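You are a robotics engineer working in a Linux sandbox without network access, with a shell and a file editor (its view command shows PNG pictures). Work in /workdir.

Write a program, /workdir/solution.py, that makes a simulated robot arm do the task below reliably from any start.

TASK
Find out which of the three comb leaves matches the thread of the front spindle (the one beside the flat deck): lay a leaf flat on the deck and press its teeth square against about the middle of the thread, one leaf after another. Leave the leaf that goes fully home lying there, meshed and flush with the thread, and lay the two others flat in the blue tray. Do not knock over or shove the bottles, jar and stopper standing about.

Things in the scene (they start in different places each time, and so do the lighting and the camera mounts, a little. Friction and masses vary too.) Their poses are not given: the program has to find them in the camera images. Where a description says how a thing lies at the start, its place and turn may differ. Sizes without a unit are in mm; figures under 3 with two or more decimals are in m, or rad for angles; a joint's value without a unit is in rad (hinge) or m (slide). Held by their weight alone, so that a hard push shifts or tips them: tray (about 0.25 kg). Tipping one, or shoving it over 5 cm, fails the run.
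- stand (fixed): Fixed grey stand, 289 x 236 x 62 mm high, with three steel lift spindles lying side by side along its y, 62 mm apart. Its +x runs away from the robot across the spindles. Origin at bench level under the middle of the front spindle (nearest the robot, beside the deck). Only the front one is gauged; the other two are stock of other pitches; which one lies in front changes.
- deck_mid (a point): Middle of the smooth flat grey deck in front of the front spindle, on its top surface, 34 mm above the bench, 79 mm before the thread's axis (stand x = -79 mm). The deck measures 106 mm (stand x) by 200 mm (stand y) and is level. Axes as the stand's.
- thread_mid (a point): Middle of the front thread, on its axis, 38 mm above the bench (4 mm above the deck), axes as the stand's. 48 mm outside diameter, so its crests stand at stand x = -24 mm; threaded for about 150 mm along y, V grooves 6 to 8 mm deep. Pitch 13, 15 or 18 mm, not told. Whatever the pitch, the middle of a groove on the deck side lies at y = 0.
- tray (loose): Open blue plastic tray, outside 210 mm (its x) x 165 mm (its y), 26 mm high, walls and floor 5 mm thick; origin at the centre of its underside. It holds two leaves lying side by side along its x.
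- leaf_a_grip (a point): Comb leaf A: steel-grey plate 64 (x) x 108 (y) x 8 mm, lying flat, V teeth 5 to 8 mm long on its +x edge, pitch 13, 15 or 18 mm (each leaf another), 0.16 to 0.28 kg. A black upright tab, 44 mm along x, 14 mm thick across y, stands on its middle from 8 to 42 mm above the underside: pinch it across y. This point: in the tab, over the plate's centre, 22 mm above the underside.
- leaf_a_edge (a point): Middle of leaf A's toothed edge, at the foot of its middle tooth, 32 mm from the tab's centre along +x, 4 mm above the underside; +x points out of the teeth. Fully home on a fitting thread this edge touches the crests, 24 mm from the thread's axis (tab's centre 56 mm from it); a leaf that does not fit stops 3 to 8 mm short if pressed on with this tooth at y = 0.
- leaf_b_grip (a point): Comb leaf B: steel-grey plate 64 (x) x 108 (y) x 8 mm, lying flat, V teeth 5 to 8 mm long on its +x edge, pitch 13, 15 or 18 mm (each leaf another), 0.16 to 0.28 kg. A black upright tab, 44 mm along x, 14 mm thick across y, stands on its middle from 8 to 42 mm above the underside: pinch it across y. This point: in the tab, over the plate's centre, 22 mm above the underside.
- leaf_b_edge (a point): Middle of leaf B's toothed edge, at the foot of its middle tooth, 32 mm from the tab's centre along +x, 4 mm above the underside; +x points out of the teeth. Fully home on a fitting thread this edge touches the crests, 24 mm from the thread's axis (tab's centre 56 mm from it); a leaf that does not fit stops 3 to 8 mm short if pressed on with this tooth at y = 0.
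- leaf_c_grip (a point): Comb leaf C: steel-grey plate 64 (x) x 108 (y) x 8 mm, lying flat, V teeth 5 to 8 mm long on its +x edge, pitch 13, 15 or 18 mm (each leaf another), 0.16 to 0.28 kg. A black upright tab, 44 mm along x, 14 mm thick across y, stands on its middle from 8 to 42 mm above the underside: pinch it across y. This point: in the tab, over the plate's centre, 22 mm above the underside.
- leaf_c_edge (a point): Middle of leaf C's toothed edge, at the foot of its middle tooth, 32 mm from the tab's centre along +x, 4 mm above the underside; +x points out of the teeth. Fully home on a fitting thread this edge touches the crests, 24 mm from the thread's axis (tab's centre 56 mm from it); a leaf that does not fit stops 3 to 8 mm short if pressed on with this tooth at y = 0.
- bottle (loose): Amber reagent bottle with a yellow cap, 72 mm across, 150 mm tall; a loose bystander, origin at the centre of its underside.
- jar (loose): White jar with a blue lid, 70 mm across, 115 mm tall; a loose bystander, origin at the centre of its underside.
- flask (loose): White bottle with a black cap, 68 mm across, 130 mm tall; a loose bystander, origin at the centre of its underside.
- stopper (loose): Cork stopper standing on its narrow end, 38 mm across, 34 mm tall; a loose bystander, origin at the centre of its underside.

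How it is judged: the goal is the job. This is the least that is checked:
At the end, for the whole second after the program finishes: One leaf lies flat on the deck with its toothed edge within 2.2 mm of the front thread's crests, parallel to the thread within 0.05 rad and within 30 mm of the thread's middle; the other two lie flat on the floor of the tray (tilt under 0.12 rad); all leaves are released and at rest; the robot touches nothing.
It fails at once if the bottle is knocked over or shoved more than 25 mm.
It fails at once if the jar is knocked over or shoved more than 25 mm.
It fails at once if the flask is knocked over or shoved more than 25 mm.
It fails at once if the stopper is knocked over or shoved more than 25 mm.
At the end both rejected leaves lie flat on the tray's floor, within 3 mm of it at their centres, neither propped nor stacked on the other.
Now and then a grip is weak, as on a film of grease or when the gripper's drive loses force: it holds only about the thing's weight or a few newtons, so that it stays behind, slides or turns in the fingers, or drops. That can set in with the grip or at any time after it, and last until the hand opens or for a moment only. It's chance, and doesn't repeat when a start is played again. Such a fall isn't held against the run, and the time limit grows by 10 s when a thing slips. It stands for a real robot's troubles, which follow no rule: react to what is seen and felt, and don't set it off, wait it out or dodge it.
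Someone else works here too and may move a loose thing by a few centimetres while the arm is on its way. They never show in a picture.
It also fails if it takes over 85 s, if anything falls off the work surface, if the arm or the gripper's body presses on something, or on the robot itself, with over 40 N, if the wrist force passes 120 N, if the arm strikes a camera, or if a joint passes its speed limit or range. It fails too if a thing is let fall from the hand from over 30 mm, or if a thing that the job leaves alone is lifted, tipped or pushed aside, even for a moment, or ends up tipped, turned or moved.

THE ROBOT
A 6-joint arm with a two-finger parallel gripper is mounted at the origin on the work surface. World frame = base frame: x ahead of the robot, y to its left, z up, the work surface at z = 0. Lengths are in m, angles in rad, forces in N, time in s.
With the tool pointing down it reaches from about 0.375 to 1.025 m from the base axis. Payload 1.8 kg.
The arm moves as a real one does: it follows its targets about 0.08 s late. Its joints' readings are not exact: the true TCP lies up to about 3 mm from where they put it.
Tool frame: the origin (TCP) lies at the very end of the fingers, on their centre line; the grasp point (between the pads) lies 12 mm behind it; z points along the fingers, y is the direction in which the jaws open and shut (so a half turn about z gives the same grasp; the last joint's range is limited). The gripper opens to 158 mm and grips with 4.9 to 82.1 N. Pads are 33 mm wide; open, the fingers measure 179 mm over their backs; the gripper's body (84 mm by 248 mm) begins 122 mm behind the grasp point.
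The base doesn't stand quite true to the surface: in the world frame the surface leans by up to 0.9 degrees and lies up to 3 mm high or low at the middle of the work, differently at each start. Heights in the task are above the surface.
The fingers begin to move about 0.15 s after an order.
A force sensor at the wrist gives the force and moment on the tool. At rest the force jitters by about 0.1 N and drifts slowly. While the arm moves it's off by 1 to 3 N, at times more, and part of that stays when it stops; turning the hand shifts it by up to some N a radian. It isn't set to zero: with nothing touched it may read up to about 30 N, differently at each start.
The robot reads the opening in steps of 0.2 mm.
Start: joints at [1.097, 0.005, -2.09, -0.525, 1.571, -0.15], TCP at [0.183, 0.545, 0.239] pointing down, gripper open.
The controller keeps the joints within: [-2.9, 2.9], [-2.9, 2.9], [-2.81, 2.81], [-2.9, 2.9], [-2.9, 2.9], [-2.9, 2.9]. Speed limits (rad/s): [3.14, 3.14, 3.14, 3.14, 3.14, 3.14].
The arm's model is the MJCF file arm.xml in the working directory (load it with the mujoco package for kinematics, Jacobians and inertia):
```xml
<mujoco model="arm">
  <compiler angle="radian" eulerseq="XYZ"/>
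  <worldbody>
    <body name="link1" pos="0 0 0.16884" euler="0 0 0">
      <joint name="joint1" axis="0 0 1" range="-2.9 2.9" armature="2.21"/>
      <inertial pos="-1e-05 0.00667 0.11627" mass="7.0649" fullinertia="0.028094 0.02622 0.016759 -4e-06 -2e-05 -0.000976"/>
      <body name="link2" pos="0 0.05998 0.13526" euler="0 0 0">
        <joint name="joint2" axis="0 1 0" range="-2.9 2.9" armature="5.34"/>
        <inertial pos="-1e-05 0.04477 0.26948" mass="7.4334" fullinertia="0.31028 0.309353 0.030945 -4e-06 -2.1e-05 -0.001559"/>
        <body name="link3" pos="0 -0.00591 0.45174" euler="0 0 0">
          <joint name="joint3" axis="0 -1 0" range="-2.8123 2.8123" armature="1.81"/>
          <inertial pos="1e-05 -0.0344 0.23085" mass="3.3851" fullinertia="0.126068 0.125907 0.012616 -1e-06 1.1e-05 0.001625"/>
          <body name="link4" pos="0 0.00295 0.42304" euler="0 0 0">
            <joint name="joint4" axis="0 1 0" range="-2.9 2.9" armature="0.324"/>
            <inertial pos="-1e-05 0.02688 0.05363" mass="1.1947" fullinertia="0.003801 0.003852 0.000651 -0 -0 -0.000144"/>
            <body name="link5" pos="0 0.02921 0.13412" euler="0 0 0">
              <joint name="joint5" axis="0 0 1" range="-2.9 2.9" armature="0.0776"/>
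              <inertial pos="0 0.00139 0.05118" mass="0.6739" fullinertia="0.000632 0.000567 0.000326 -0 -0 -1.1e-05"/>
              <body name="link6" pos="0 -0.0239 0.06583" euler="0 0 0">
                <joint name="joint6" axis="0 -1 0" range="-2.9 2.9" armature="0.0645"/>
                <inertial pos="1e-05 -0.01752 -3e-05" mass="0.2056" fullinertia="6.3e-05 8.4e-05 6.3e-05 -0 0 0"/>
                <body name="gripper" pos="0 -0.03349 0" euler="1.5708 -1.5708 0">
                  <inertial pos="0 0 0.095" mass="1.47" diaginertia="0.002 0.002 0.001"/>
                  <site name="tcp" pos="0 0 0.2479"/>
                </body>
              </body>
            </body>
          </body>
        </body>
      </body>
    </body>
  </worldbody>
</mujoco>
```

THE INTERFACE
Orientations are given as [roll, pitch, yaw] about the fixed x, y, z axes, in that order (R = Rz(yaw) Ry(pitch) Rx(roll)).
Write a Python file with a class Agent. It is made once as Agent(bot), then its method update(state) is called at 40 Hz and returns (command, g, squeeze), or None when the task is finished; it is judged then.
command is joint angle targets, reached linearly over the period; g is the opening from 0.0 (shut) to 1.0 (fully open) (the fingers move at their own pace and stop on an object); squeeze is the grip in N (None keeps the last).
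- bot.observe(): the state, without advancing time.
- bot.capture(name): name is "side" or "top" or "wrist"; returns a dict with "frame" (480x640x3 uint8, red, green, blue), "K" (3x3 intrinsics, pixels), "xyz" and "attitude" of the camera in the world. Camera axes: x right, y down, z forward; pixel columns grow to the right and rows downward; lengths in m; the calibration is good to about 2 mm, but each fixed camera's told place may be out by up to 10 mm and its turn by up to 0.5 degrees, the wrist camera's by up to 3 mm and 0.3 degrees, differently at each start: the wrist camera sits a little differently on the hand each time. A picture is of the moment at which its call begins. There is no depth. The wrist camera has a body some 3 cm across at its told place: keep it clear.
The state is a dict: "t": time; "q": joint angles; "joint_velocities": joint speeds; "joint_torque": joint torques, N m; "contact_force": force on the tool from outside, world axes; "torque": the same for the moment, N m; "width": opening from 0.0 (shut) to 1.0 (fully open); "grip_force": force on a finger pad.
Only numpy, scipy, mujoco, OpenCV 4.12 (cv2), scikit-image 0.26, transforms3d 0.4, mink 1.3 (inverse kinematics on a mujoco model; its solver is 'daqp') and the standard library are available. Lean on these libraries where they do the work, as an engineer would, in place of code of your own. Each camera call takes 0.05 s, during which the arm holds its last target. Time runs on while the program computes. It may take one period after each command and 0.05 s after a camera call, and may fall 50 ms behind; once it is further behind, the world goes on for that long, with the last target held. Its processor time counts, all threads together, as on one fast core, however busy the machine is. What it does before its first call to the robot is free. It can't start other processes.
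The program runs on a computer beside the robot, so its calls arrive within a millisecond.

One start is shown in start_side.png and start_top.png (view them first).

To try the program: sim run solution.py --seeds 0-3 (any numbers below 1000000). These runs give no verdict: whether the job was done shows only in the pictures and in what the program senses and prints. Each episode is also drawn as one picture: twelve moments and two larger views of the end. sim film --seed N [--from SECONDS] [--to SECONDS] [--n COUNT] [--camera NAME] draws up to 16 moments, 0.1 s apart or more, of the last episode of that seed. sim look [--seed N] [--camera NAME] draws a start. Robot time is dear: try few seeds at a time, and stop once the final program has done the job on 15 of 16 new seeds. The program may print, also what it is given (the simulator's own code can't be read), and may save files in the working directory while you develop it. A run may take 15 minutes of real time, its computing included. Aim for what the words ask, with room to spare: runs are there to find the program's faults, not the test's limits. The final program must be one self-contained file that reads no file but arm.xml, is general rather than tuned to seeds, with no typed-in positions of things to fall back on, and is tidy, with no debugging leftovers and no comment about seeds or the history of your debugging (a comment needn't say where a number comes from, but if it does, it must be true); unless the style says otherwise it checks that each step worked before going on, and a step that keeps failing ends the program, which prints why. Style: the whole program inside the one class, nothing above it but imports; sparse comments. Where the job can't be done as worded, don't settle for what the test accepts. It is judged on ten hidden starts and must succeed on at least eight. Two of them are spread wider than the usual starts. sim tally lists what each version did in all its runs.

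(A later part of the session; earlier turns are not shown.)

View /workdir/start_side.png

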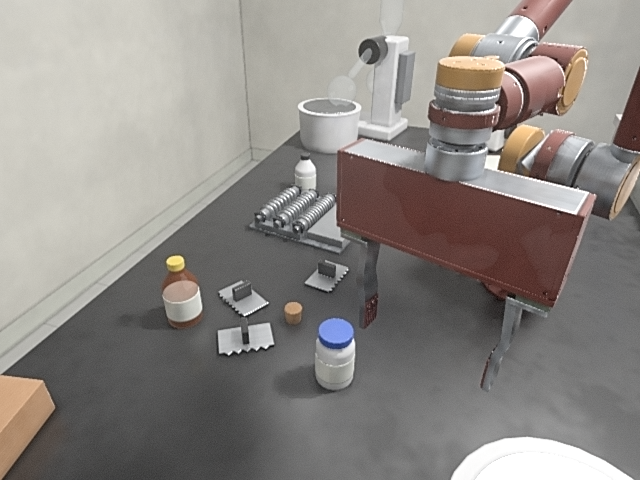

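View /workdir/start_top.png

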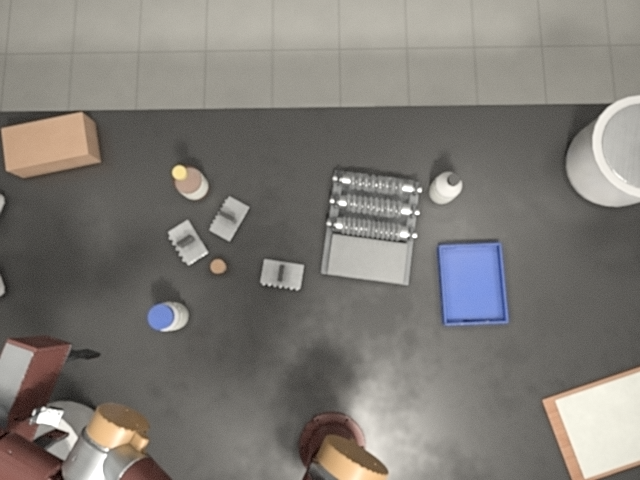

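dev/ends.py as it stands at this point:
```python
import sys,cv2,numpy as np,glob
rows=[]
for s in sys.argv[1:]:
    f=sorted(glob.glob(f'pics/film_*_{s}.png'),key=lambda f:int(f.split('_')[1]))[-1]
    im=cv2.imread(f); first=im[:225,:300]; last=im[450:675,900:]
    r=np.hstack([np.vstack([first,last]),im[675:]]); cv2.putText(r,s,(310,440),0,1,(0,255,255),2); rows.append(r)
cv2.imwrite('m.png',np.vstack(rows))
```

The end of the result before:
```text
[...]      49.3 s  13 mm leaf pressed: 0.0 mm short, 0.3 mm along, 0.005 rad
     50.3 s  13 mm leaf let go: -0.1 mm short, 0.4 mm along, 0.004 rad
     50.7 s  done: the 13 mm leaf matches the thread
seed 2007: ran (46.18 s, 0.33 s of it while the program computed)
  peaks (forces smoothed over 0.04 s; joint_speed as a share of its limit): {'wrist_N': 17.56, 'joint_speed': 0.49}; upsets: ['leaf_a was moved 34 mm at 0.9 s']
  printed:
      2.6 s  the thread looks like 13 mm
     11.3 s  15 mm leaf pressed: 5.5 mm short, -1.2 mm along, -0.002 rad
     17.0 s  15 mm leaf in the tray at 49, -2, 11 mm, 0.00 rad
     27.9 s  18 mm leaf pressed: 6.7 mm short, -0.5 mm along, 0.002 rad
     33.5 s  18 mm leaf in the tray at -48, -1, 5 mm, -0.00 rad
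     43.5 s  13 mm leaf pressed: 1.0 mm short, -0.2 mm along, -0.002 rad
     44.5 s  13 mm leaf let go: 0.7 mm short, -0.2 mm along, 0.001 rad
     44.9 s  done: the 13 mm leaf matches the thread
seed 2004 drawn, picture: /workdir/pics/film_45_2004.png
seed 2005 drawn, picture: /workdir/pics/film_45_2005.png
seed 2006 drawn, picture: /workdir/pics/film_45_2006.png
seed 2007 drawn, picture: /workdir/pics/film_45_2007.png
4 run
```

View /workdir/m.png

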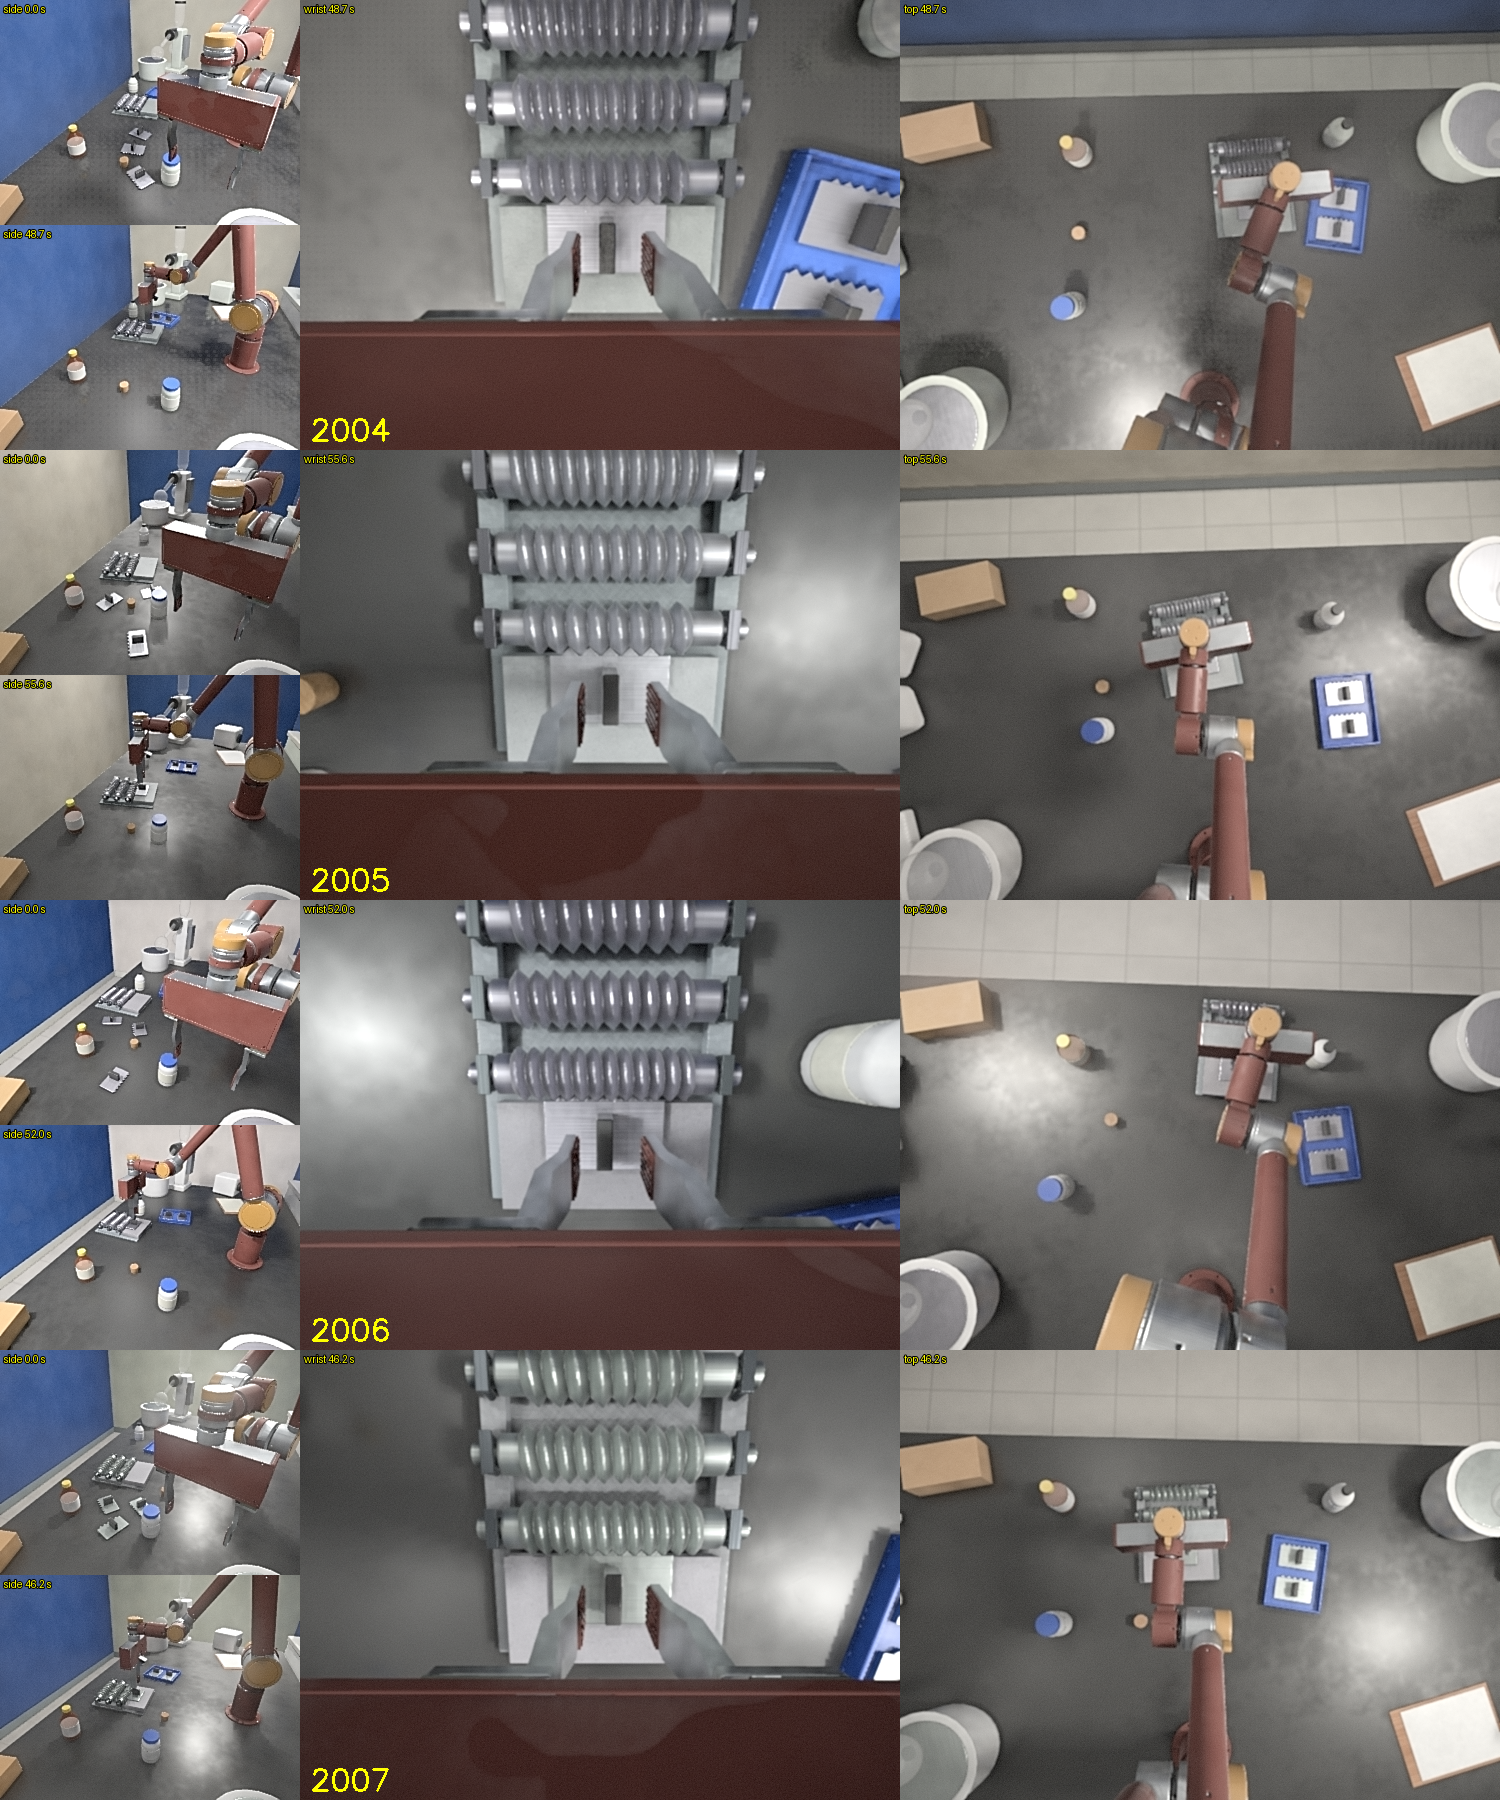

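```bash
cd /workdir; sim run solution.py --seeds 2008-2011; python dev/ends.py 2008 2009 2010 2011
```

View /workdir/m.png

```text
seed 2008: ran (69.31 s, 1.33 s of it while the program computed)
  peaks (forces smoothed over 0.04 s; joint_speed as a share of its limit): {'wrist_N': 18.97, 'joint_speed': 0.82}
  printed:
      3.0 s  the thread looks like 18 mm
     10.7 s  13 mm leaf: the grip gave way in the press
     19.6 s  13 mm leaf pressed: 1.3 mm short, 0.7 mm along, 0.001 rad
     19.6 s  13 mm leaf: the press disagrees with the look of the thread
     27.8 s  13 mm leaf pressed: 4.0 mm short, 0.5 mm along, -0.001 rad
     33.0 s  13 mm leaf in the tray at 48, -1, 7 mm, 0.00 rad
     43.2 s  15 mm leaf pressed: 4.7 mm short, -1.3 mm along, 0.003 rad
     48.8 s  15 mm leaf in the tray at -47, -1, 7 mm, 0.00 rad
     52.6 s  18 mm leaf: the grip went weak
     56.1 s  18 mm leaf: the grip went weak
     66.6 s  18 mm leaf pressed: 0.3 mm short, 1.5 mm along, 0.000 rad
     67.6 s  18 mm leaf let go: -0.9 mm short, 1.3 mm along, 0.011 rad
     68.0 s  done: the 18 mm leaf matches the thread
seed 2009: ran (47.94 s, 0.49 s of it while the program computed)
  peaks (forces smoothed over 0.04 s; joint_speed as a share of its limit): {'wrist_N': 17.06, 'joint_speed': 0.83}; upsets: ['leaf_a was moved 31 mm at 1.0 s']
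  printed:
      3.0 s  the thread looks like 15 mm
     13.1 s  18 mm leaf pressed: 5.6 mm short, -0.0 mm along, -0.002 rad
     18.4 s  18 mm leaf in the tray at 47, -1, 2 mm, 0.00 rad
     28.8 s  13 mm leaf pressed: 3.6 mm short, -0.3 mm along, 0.006 rad
     34.5 s  13 mm leaf in the tray at -49, -1, 3 mm, 0.01 rad
     45.4 s  15 mm leaf pressed: -0.1 mm short, 0.4 mm along, -0.001 rad
     46.4 s  15 mm leaf let go: -0.4 mm short, 0.7 mm along, 0.001 rad
     46.6 s  done: the 15 mm leaf matches the thread
seed 2010: ran (51.2 s, 0.5 s of it while the program computed)
  peaks (forces smoothed over 0.04 s; joint_speed as a share of its limit): {'wrist_N': 16.73, 'joint_speed': 0.82}
  printed:
      2.9 s  the thread looks like 15 mm
     14.1 s  18 mm leaf pressed: 6.5 mm short, -0.1 mm along, 0.001 rad
     19.5 s  18 mm leaf in the tray at 49, -0, 7 mm, -0.00 rad
     32.7 s  13 mm leaf pressed: 3.9 mm short, 0.2 mm along, -0.008 rad
     38.3 s  13 mm leaf in the tray at -48, -1, 5 mm, 0.01 rad
     48.5 s  15 mm leaf pressed: 0.9 mm short, 0.6 mm along, -0.002 rad
     49.5 s  15 mm leaf let go: -0.1 mm short, 0.3 mm along, 0.001 rad
     49.9 s  done: the 15 mm leaf matches the thread
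seed 2011: ran (53.49 s, 0.64 s of it while the program computed)
  peaks (forces smoothed over 0.04 s; joint_speed as a share of its limit): {'wrist_N': 16.03, 'joint_speed': 0.83}; upsets: ['leaf_a was moved 30 mm at 2.3 s']
  printed:
      3.0 s  the thread looks like 15 mm
     15.3 s  13 mm leaf pressed: 3.2 mm short, 0.1 mm along, -0.005 rad
     20.7 s  13 mm leaf in the tray at 47, -0, 2 mm, -0.01 rad
     24.5 s  18 mm leaf: the grip went weak
     34.2 s  18 mm leaf pressed: 5.7 mm short, -0.1 mm along, 0.003 rad
     39.9 s  18 mm leaf in the tray at -49, -1, 2 mm, -0.01 rad
     50.8 s  15 mm leaf pressed: 0.1 mm short, 0.4 mm along, 0.002 rad
     51.8 s  15 mm leaf let go: 0.3 mm short, 0.5 mm along, -0.001 rad
     52.2 s  done: the 15 mm leaf matches the thread
seed 2008 drawn, picture: /workdir/pics/film_49_2008.png
seed 2009 drawn, picture: /workdir/pics/film_49_2009.png
seed 2010 drawn, picture: /workdir/pics/film_49_2010.png
seed 2011 drawn, picture: /workdir/pics/film_49_2011.png
4 run
```

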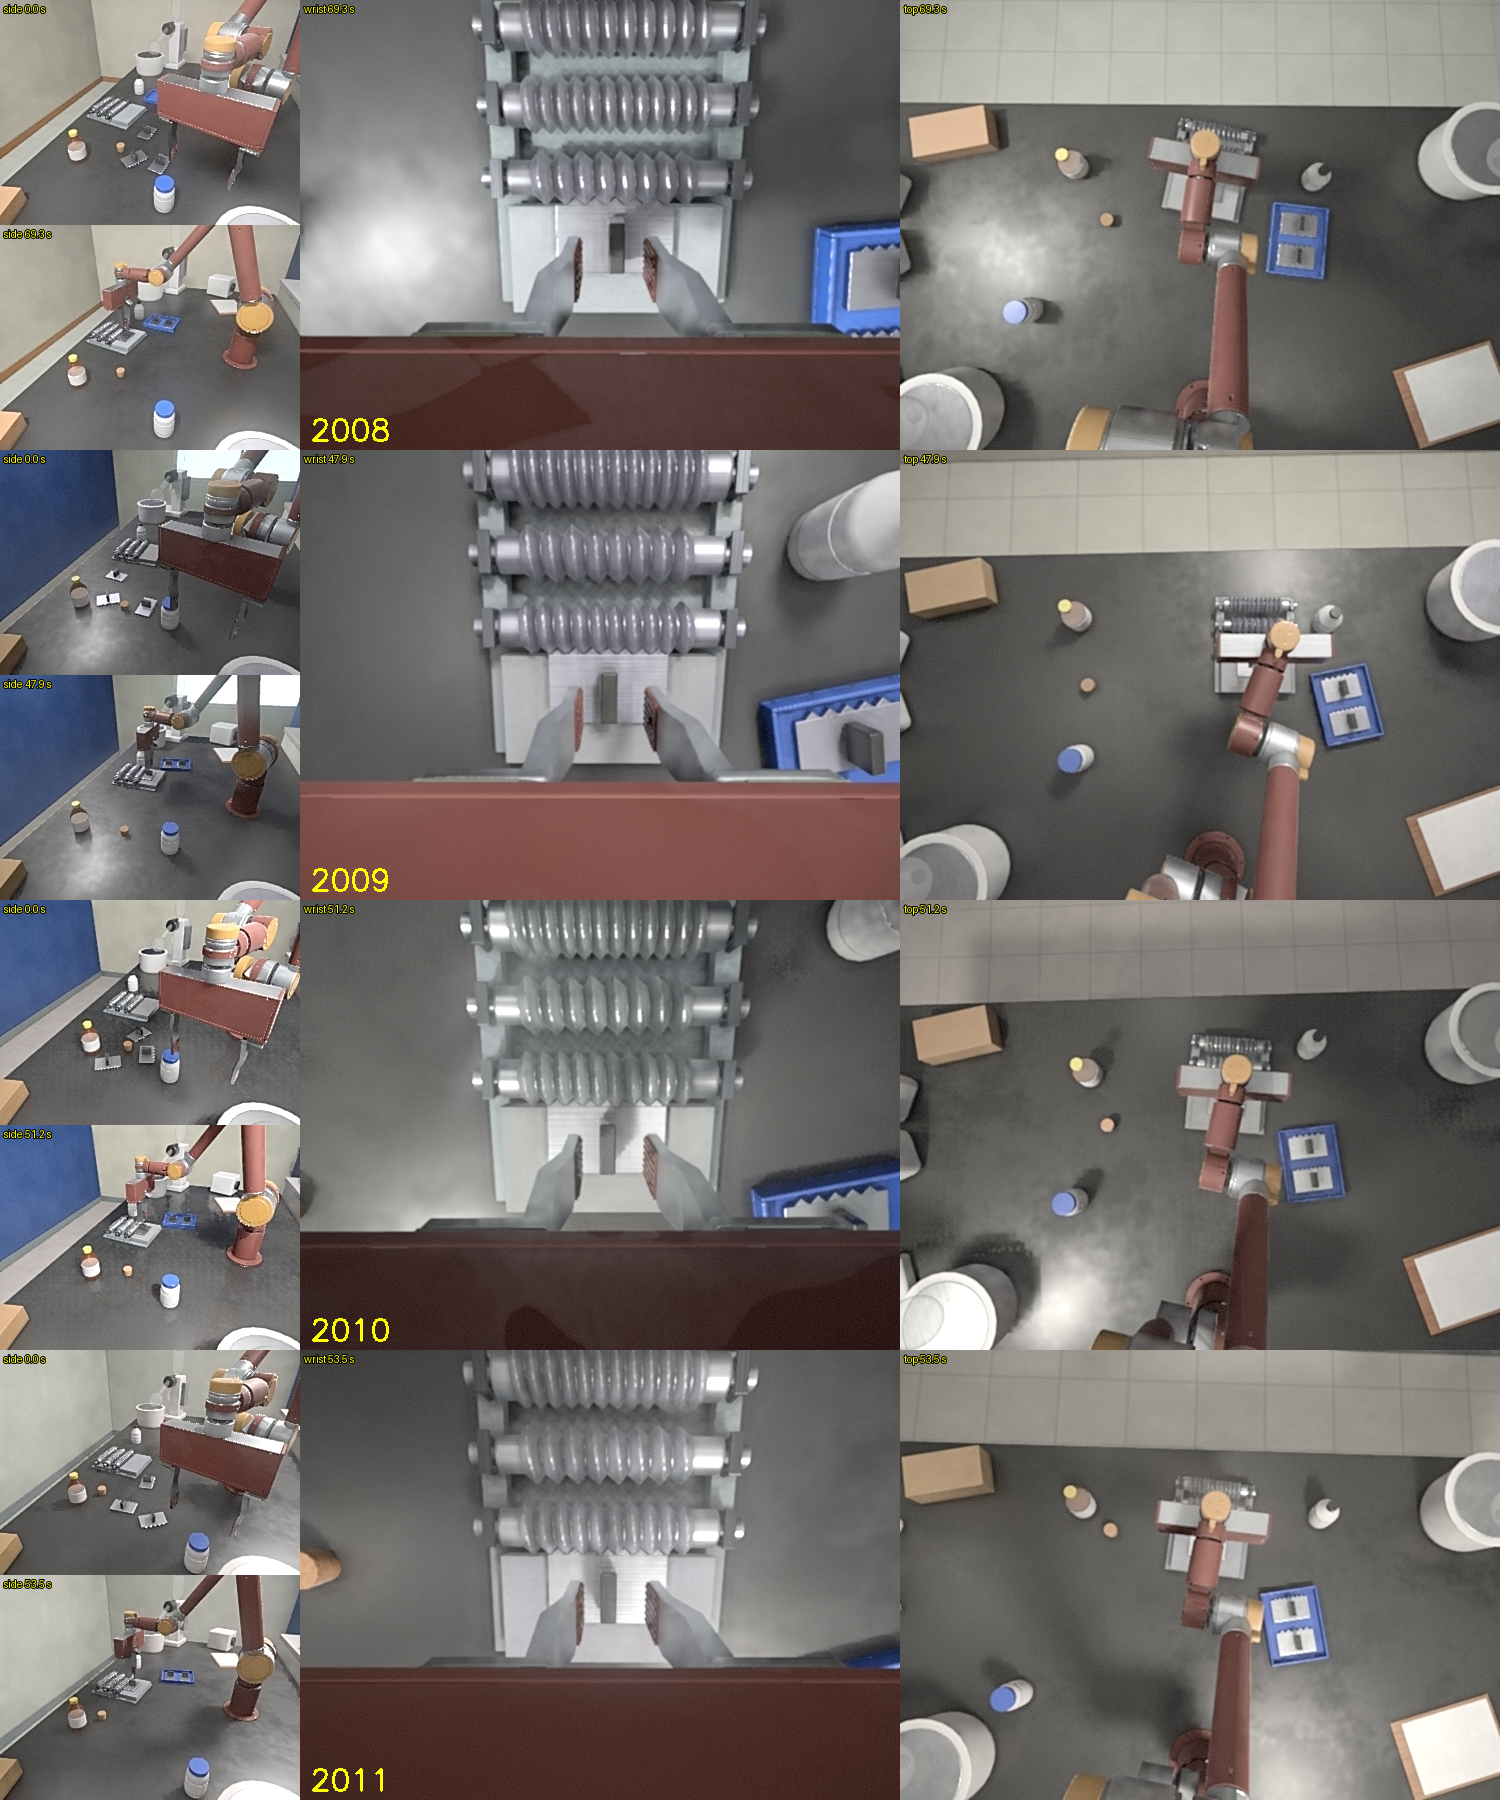

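```bash
cd /workdir; sim film --seed 2008 --from 9.0 --to 21 --n 16 --camera wrist; sim film --seed 2008 --from 19.5 --to 27.7 --n 2 --camera wrist
```

```text
picture: /workdir/pics/part_0_2008.png
picture: /workdir/pics/part_1_2008.png
```

View /workdir/pics/part_0_2008.png

View /workdir/pics/part_1_2008.png

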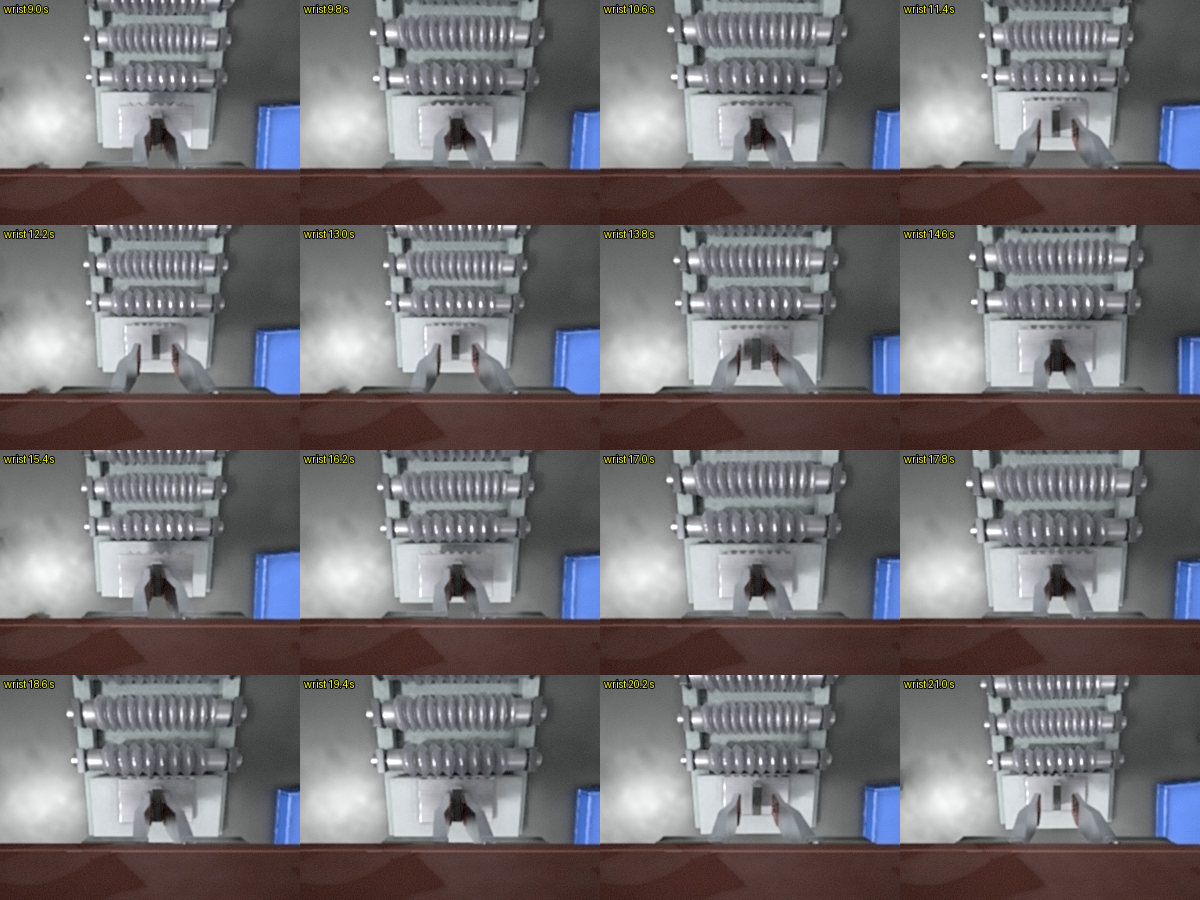

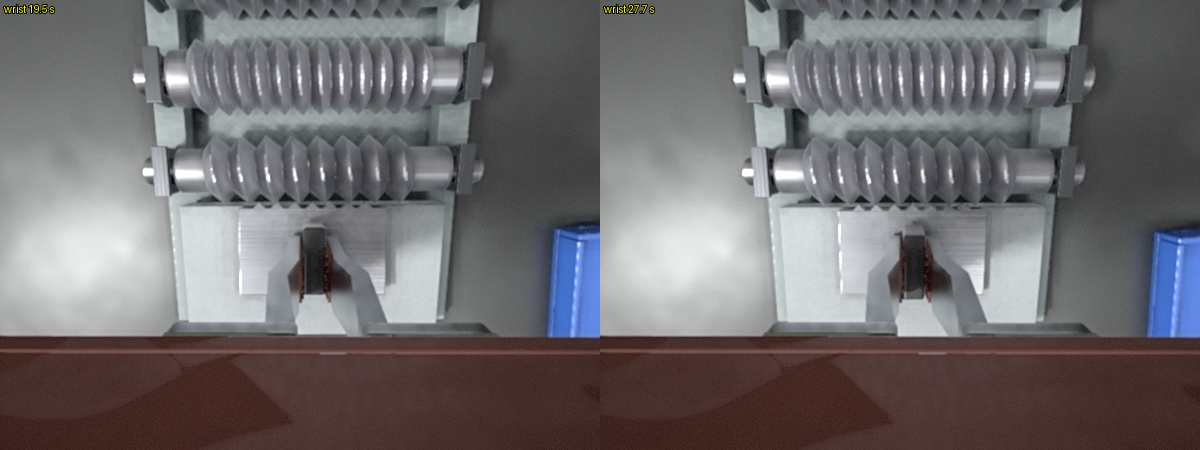

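```bash
cd /workdir; sim run solution.py --seeds 2012-2015; python dev/ends.py 2012 2013 2014 2015
```

View /workdir/m.png

```text
seed 2012: ran (51.98 s, 0.46 s of it while the program computed)
  peaks (forces smoothed over 0.04 s; joint_speed as a share of its limit): {'wrist_N': 22.82, 'joint_speed': 0.83}
  printed:
      3.0 s  the thread looks like 15 mm
     13.3 s  18 mm leaf pressed: 5.4 mm short, -2.4 mm along, 0.007 rad
     18.9 s  18 mm leaf in the tray at 48, -1, 3 mm, -0.00 rad
     23.6 s  13 mm leaf: the grip went weak
     33.6 s  13 mm leaf pressed: 3.1 mm short, 0.2 mm along, 0.010 rad
     39.3 s  13 mm leaf in the tray at -49, -2, 3 mm, -0.00 rad
     49.3 s  15 mm leaf pressed: -0.7 mm short, 1.1 mm along, 0.002 rad
     50.3 s  15 mm leaf let go: -0.1 mm short, 1.3 mm along, -0.002 rad
     50.7 s  done: the 15 mm leaf matches the thread
seed 2013: ran (57.33 s, 0.53 s of it while the program computed)
  peaks (forces smoothed over 0.04 s; joint_speed as a share of its limit): {'wrist_N': 19.07, 'joint_speed': 0.82}; upsets: ['leaf_a was moved 24 mm at 2.2 s']
  printed:
      2.9 s  the thread looks like 15 mm
     13.5 s  13 mm leaf pressed: 3.6 mm short, 0.1 mm along, 0.002 rad
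     19.1 s  13 mm leaf in the tray at 48, -1, 4 mm, 0.00 rad
     23.3 s  18 mm leaf: the grip went weak
     26.8 s  18 mm leaf: the grip went weak
     36.6 s  18 mm leaf pressed: 5.7 mm short, -2.3 mm along, -0.005 rad
     42.1 s  18 mm leaf in the tray at -48, -1, 3 mm, -0.00 rad
     54.7 s  15 mm leaf pressed: 0.1 mm short, 1.1 mm along, -0.005 rad
     55.7 s  15 mm leaf let go: -0.1 mm short, 1.2 mm along, -0.003 rad
     56.0 s  done: the 15 mm leaf matches the thread
seed 2014: ran (46.75 s, 0.33 s of it while the program computed)
  peaks (forces smoothed over 0.04 s; joint_speed as a share of its limit): {'wrist_N': 18.59, 'joint_speed': 0.81}; upsets: ['leaf_a was moved 28 mm at 1.8 s']
  printed:
      2.7 s  the thread looks like 18 mm
     12.6 s  13 mm leaf pressed: 3.7 mm short, -0.4 mm along, -0.001 rad
     18.0 s  13 mm leaf in the tray at 47, -1, 3 mm, 0.00 rad
     28.7 s  15 mm leaf pressed: 4.5 mm short, -2.2 mm along, 0.006 rad
     34.2 s  15 mm leaf in the tray at -48, -1, 3 mm, 0.01 rad
     44.0 s  18 mm leaf pressed: 0.2 mm short, 0.6 mm along, 0.004 rad
     45.0 s  18 mm leaf let go: 0.3 mm short, 0.3 mm along, 0.006 rad
     45.5 s  done: the 18 mm leaf matches the thread
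seed 2015: ran (61.17 s, 0.59 s of it while the program computed)
  peaks (forces smoothed over 0.04 s; joint_speed as a share of its limit): {'wrist_N': 18.99, 'joint_speed': 0.82}; upsets: ['leaf_a was moved 31 mm at 5.7 s']
  printed:
      3.0 s  the thread looks like 18 mm
     14.7 s  15 mm leaf pressed: 4.5 mm short, -0.8 mm along, 0.005 rad
     20.1 s  15 mm leaf in the tray at 48, -1, 4 mm, -0.01 rad
     24.8 s  13 mm leaf: the grip went weak
     35.3 s  13 mm leaf pressed: 3.3 mm short, -1.7 mm along, 0.006 rad
     41.1 s  13 mm leaf in the tray at -49, -1, 3 mm, 0.00 rad
     49.8 s  18 mm leaf: the grip gave way in the press
     58.4 s  18 mm leaf pressed: -0.4 mm short, 1.7 mm along, 0.001 rad
     59.4 s  18 mm leaf let go: -0.2 mm short, 2.0 mm along, -0.008 rad
     59.9 s  done: the 18 mm leaf matches the thread
seed 2012 drawn, picture: /workdir/pics/film_53_2012.png
seed 2013 drawn, picture: /workdir/pics/film_53_2013.png
seed 2014 drawn, picture: /workdir/pics/film_53_2014.png
seed 2015 drawn, picture: /workdir/pics/film_53_2015.png
4 run
```

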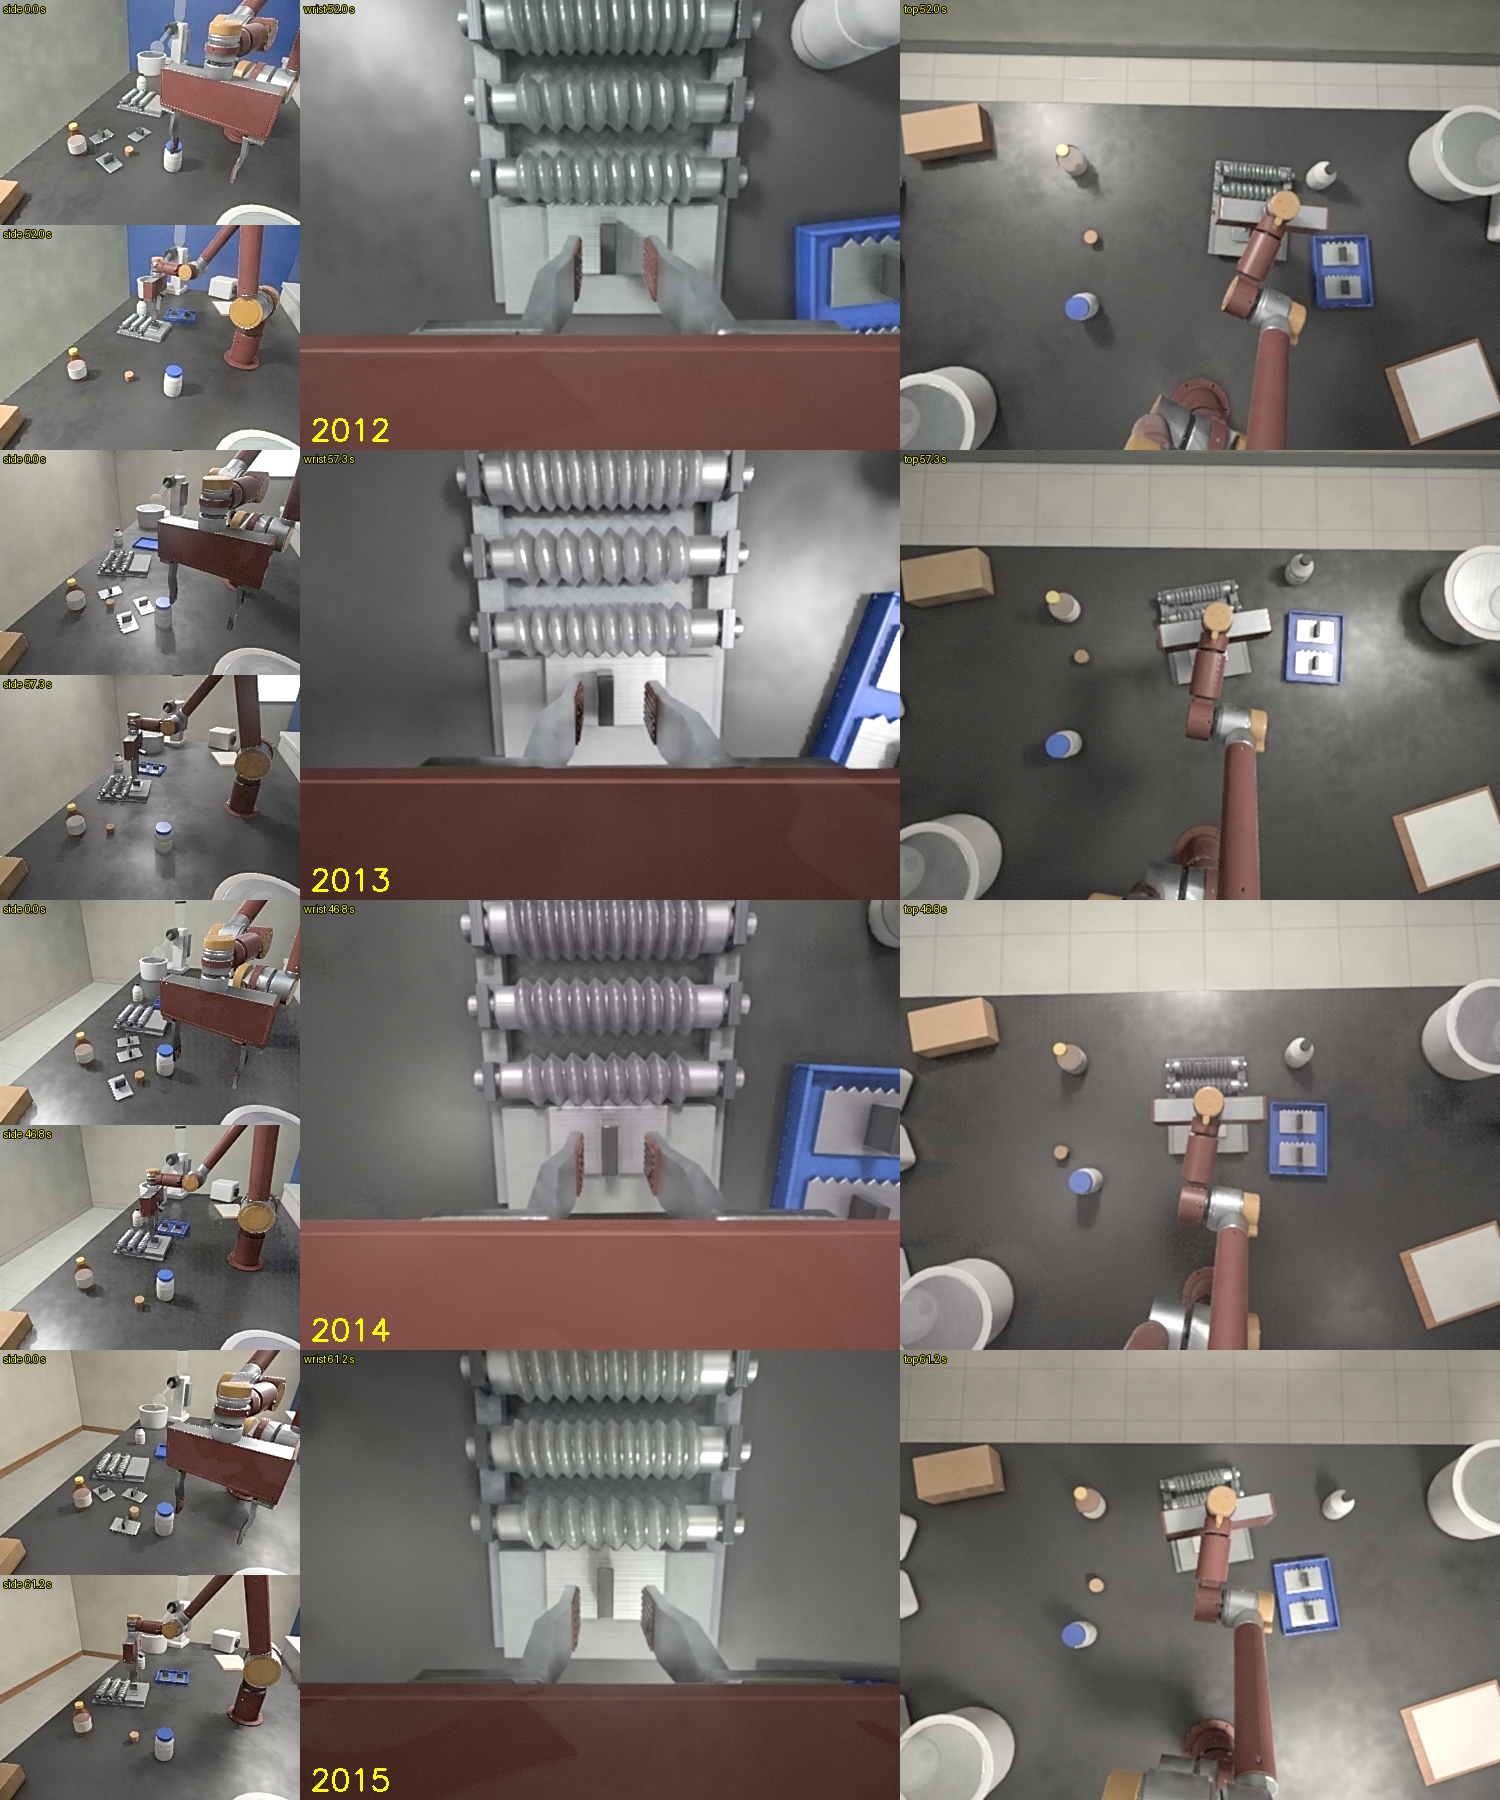

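```bash
cd /workdir; cat > dev/moved.py <<'E'
import subprocess,cv2,numpy as np,re
T={2000:53.4,2001:47.6,2002:49.5,2003:52.7,2004:48.7,2005:55.6,2006:51.9,2007:46.1,2008:69.3,2009:47.9,2010:51.1,2011:53.4,2012:51.9,2013:57.3,2014:46.7,2015:61.1}
ims=[]
for s,t in T.items():
    o=subprocess.run(f'sim film --seed {s} --from 0 --to {t} --n 2 --camera top',shell=True,capture_output=True,text=True).stdout
    im=cv2.imread(re.search(r'/\S+png',o).group()); a,b=[cv2.cvtColor(x,cv2.COLOR_BGR2GRAY).astype(np.float32) for x in(im[:450,:600],im[:450,600:1200])]
    b*=np.median(a)/np.median(b)
    m=np.dstack([b,b,a]).clip(0,255).astype(np.uint8)[100:370,60:520].copy(); cv2.putText(m,str(s),(5,262),0,.6,(0,255,255),2); ims.append(m)
cv2.imwrite('m.png',np.vstack([np.hstack(ims[i:i+4]) for i in range(0,16,4)]))
E
python dev/moved.py; sim tally | tail -40; md5sum solution.py; grep -n "seed\|debug\|TODO" solution.py
```

View /workdir/m.png

```text
versions 1-2: 3 runs
version 3, dev/e2.py: 1 runs, on seeds 0; peak wrist force 30 N, highest fall 0 mm, largest shift of a thing to be left alone 0 mm
version 4, dev/dbg.py: 2 runs, on seeds 0-1; peak wrist force 12 N, highest fall 0 mm, largest shift of a thing to be left alone 0 mm
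version 5, dev/dbg.py: 4 runs, on seeds 2-4,46; peak wrist force 16 N, highest fall 0 mm, largest shift of a thing to be left alone 0 mm
version 6, dev/dbg.py: 4 runs, on seeds 2-3,5-6; peak wrist force 34 N, highest fall 0 mm, largest shift of a thing to be left alone 0 mm
version 7, dev/dbg.py: 2 runs, on seeds 7-8; peak wrist force 16 N, highest fall 37 mm, largest shift of a thing to be left alone 0 mm
version 8, dev/dbg.py: 5 runs, on seeds 21,28,53,55-56; peak wrist force 22 N, highest fall 0 mm, largest shift of a thing to be left alone 0 mm
version 9, dev/dbg.py: 4 runs, on seeds 21,37-39; peak wrist force 31 N, highest fall 0 mm, largest shift of a thing to be left alone 0 mm
version 10, dev/dbg.py: 1 runs, on seeds 9; peak wrist force 21 N, highest fall 39 mm, largest shift of a thing to be left alone 0 mm
version 11, dev/dbg.py: 1 runs, on seeds 12; peak wrist force 32 N, highest fall 0 mm, largest shift of a thing to be left alone 0 mm
version 12, solution.py: 8 runs, on seeds 1000-1007; peak wrist force 21 N, highest fall 0 mm, largest shift of a thing to be left alone 0 mm
version 13, dev/dbg.py: 1 runs, on seeds 1006; peak wrist force 20 N, highest fall 0 mm, largest shift of a thing to be left alone 0 mm
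version 14, solution.py as it stands: 17 runs, on seeds 1006,2000-2015; peak wrist force 24 N, highest fall 1 mm, largest shift of a thing to be left alone 0 mm
93138d26b416985646be66077464b846  solution.py
```

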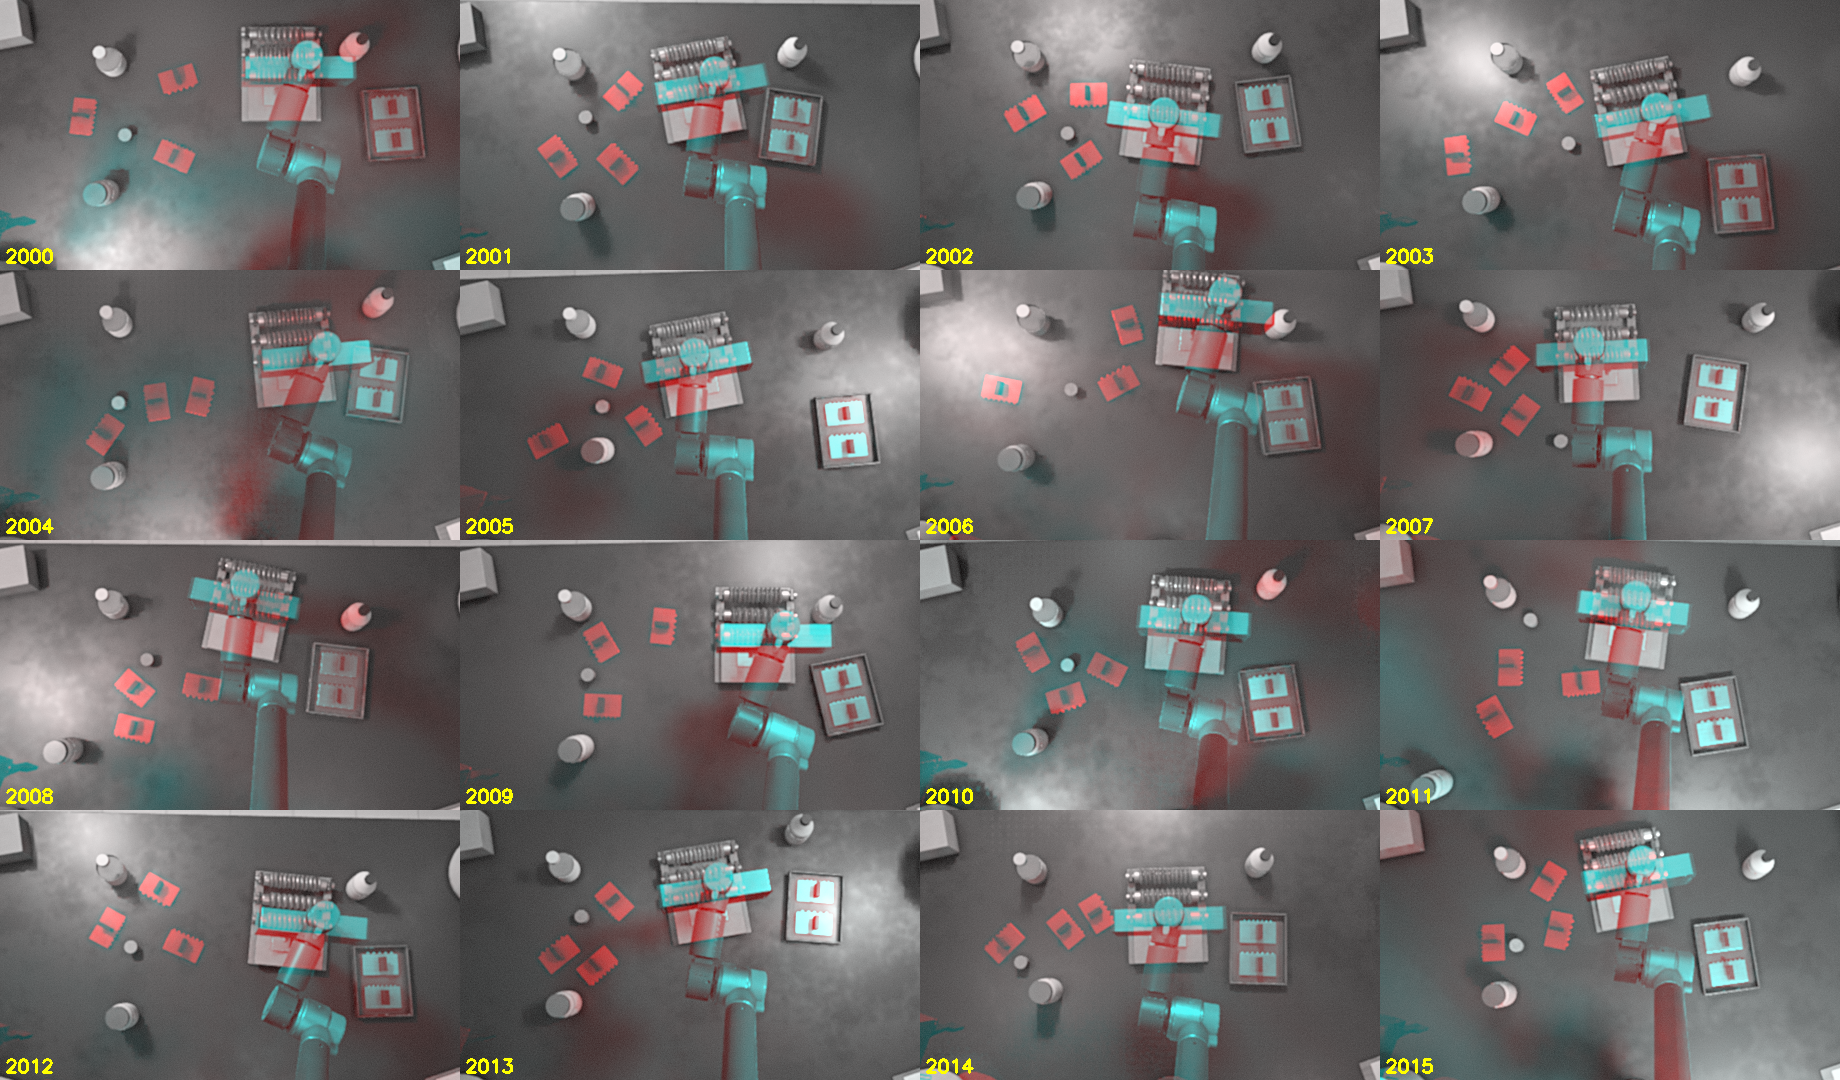

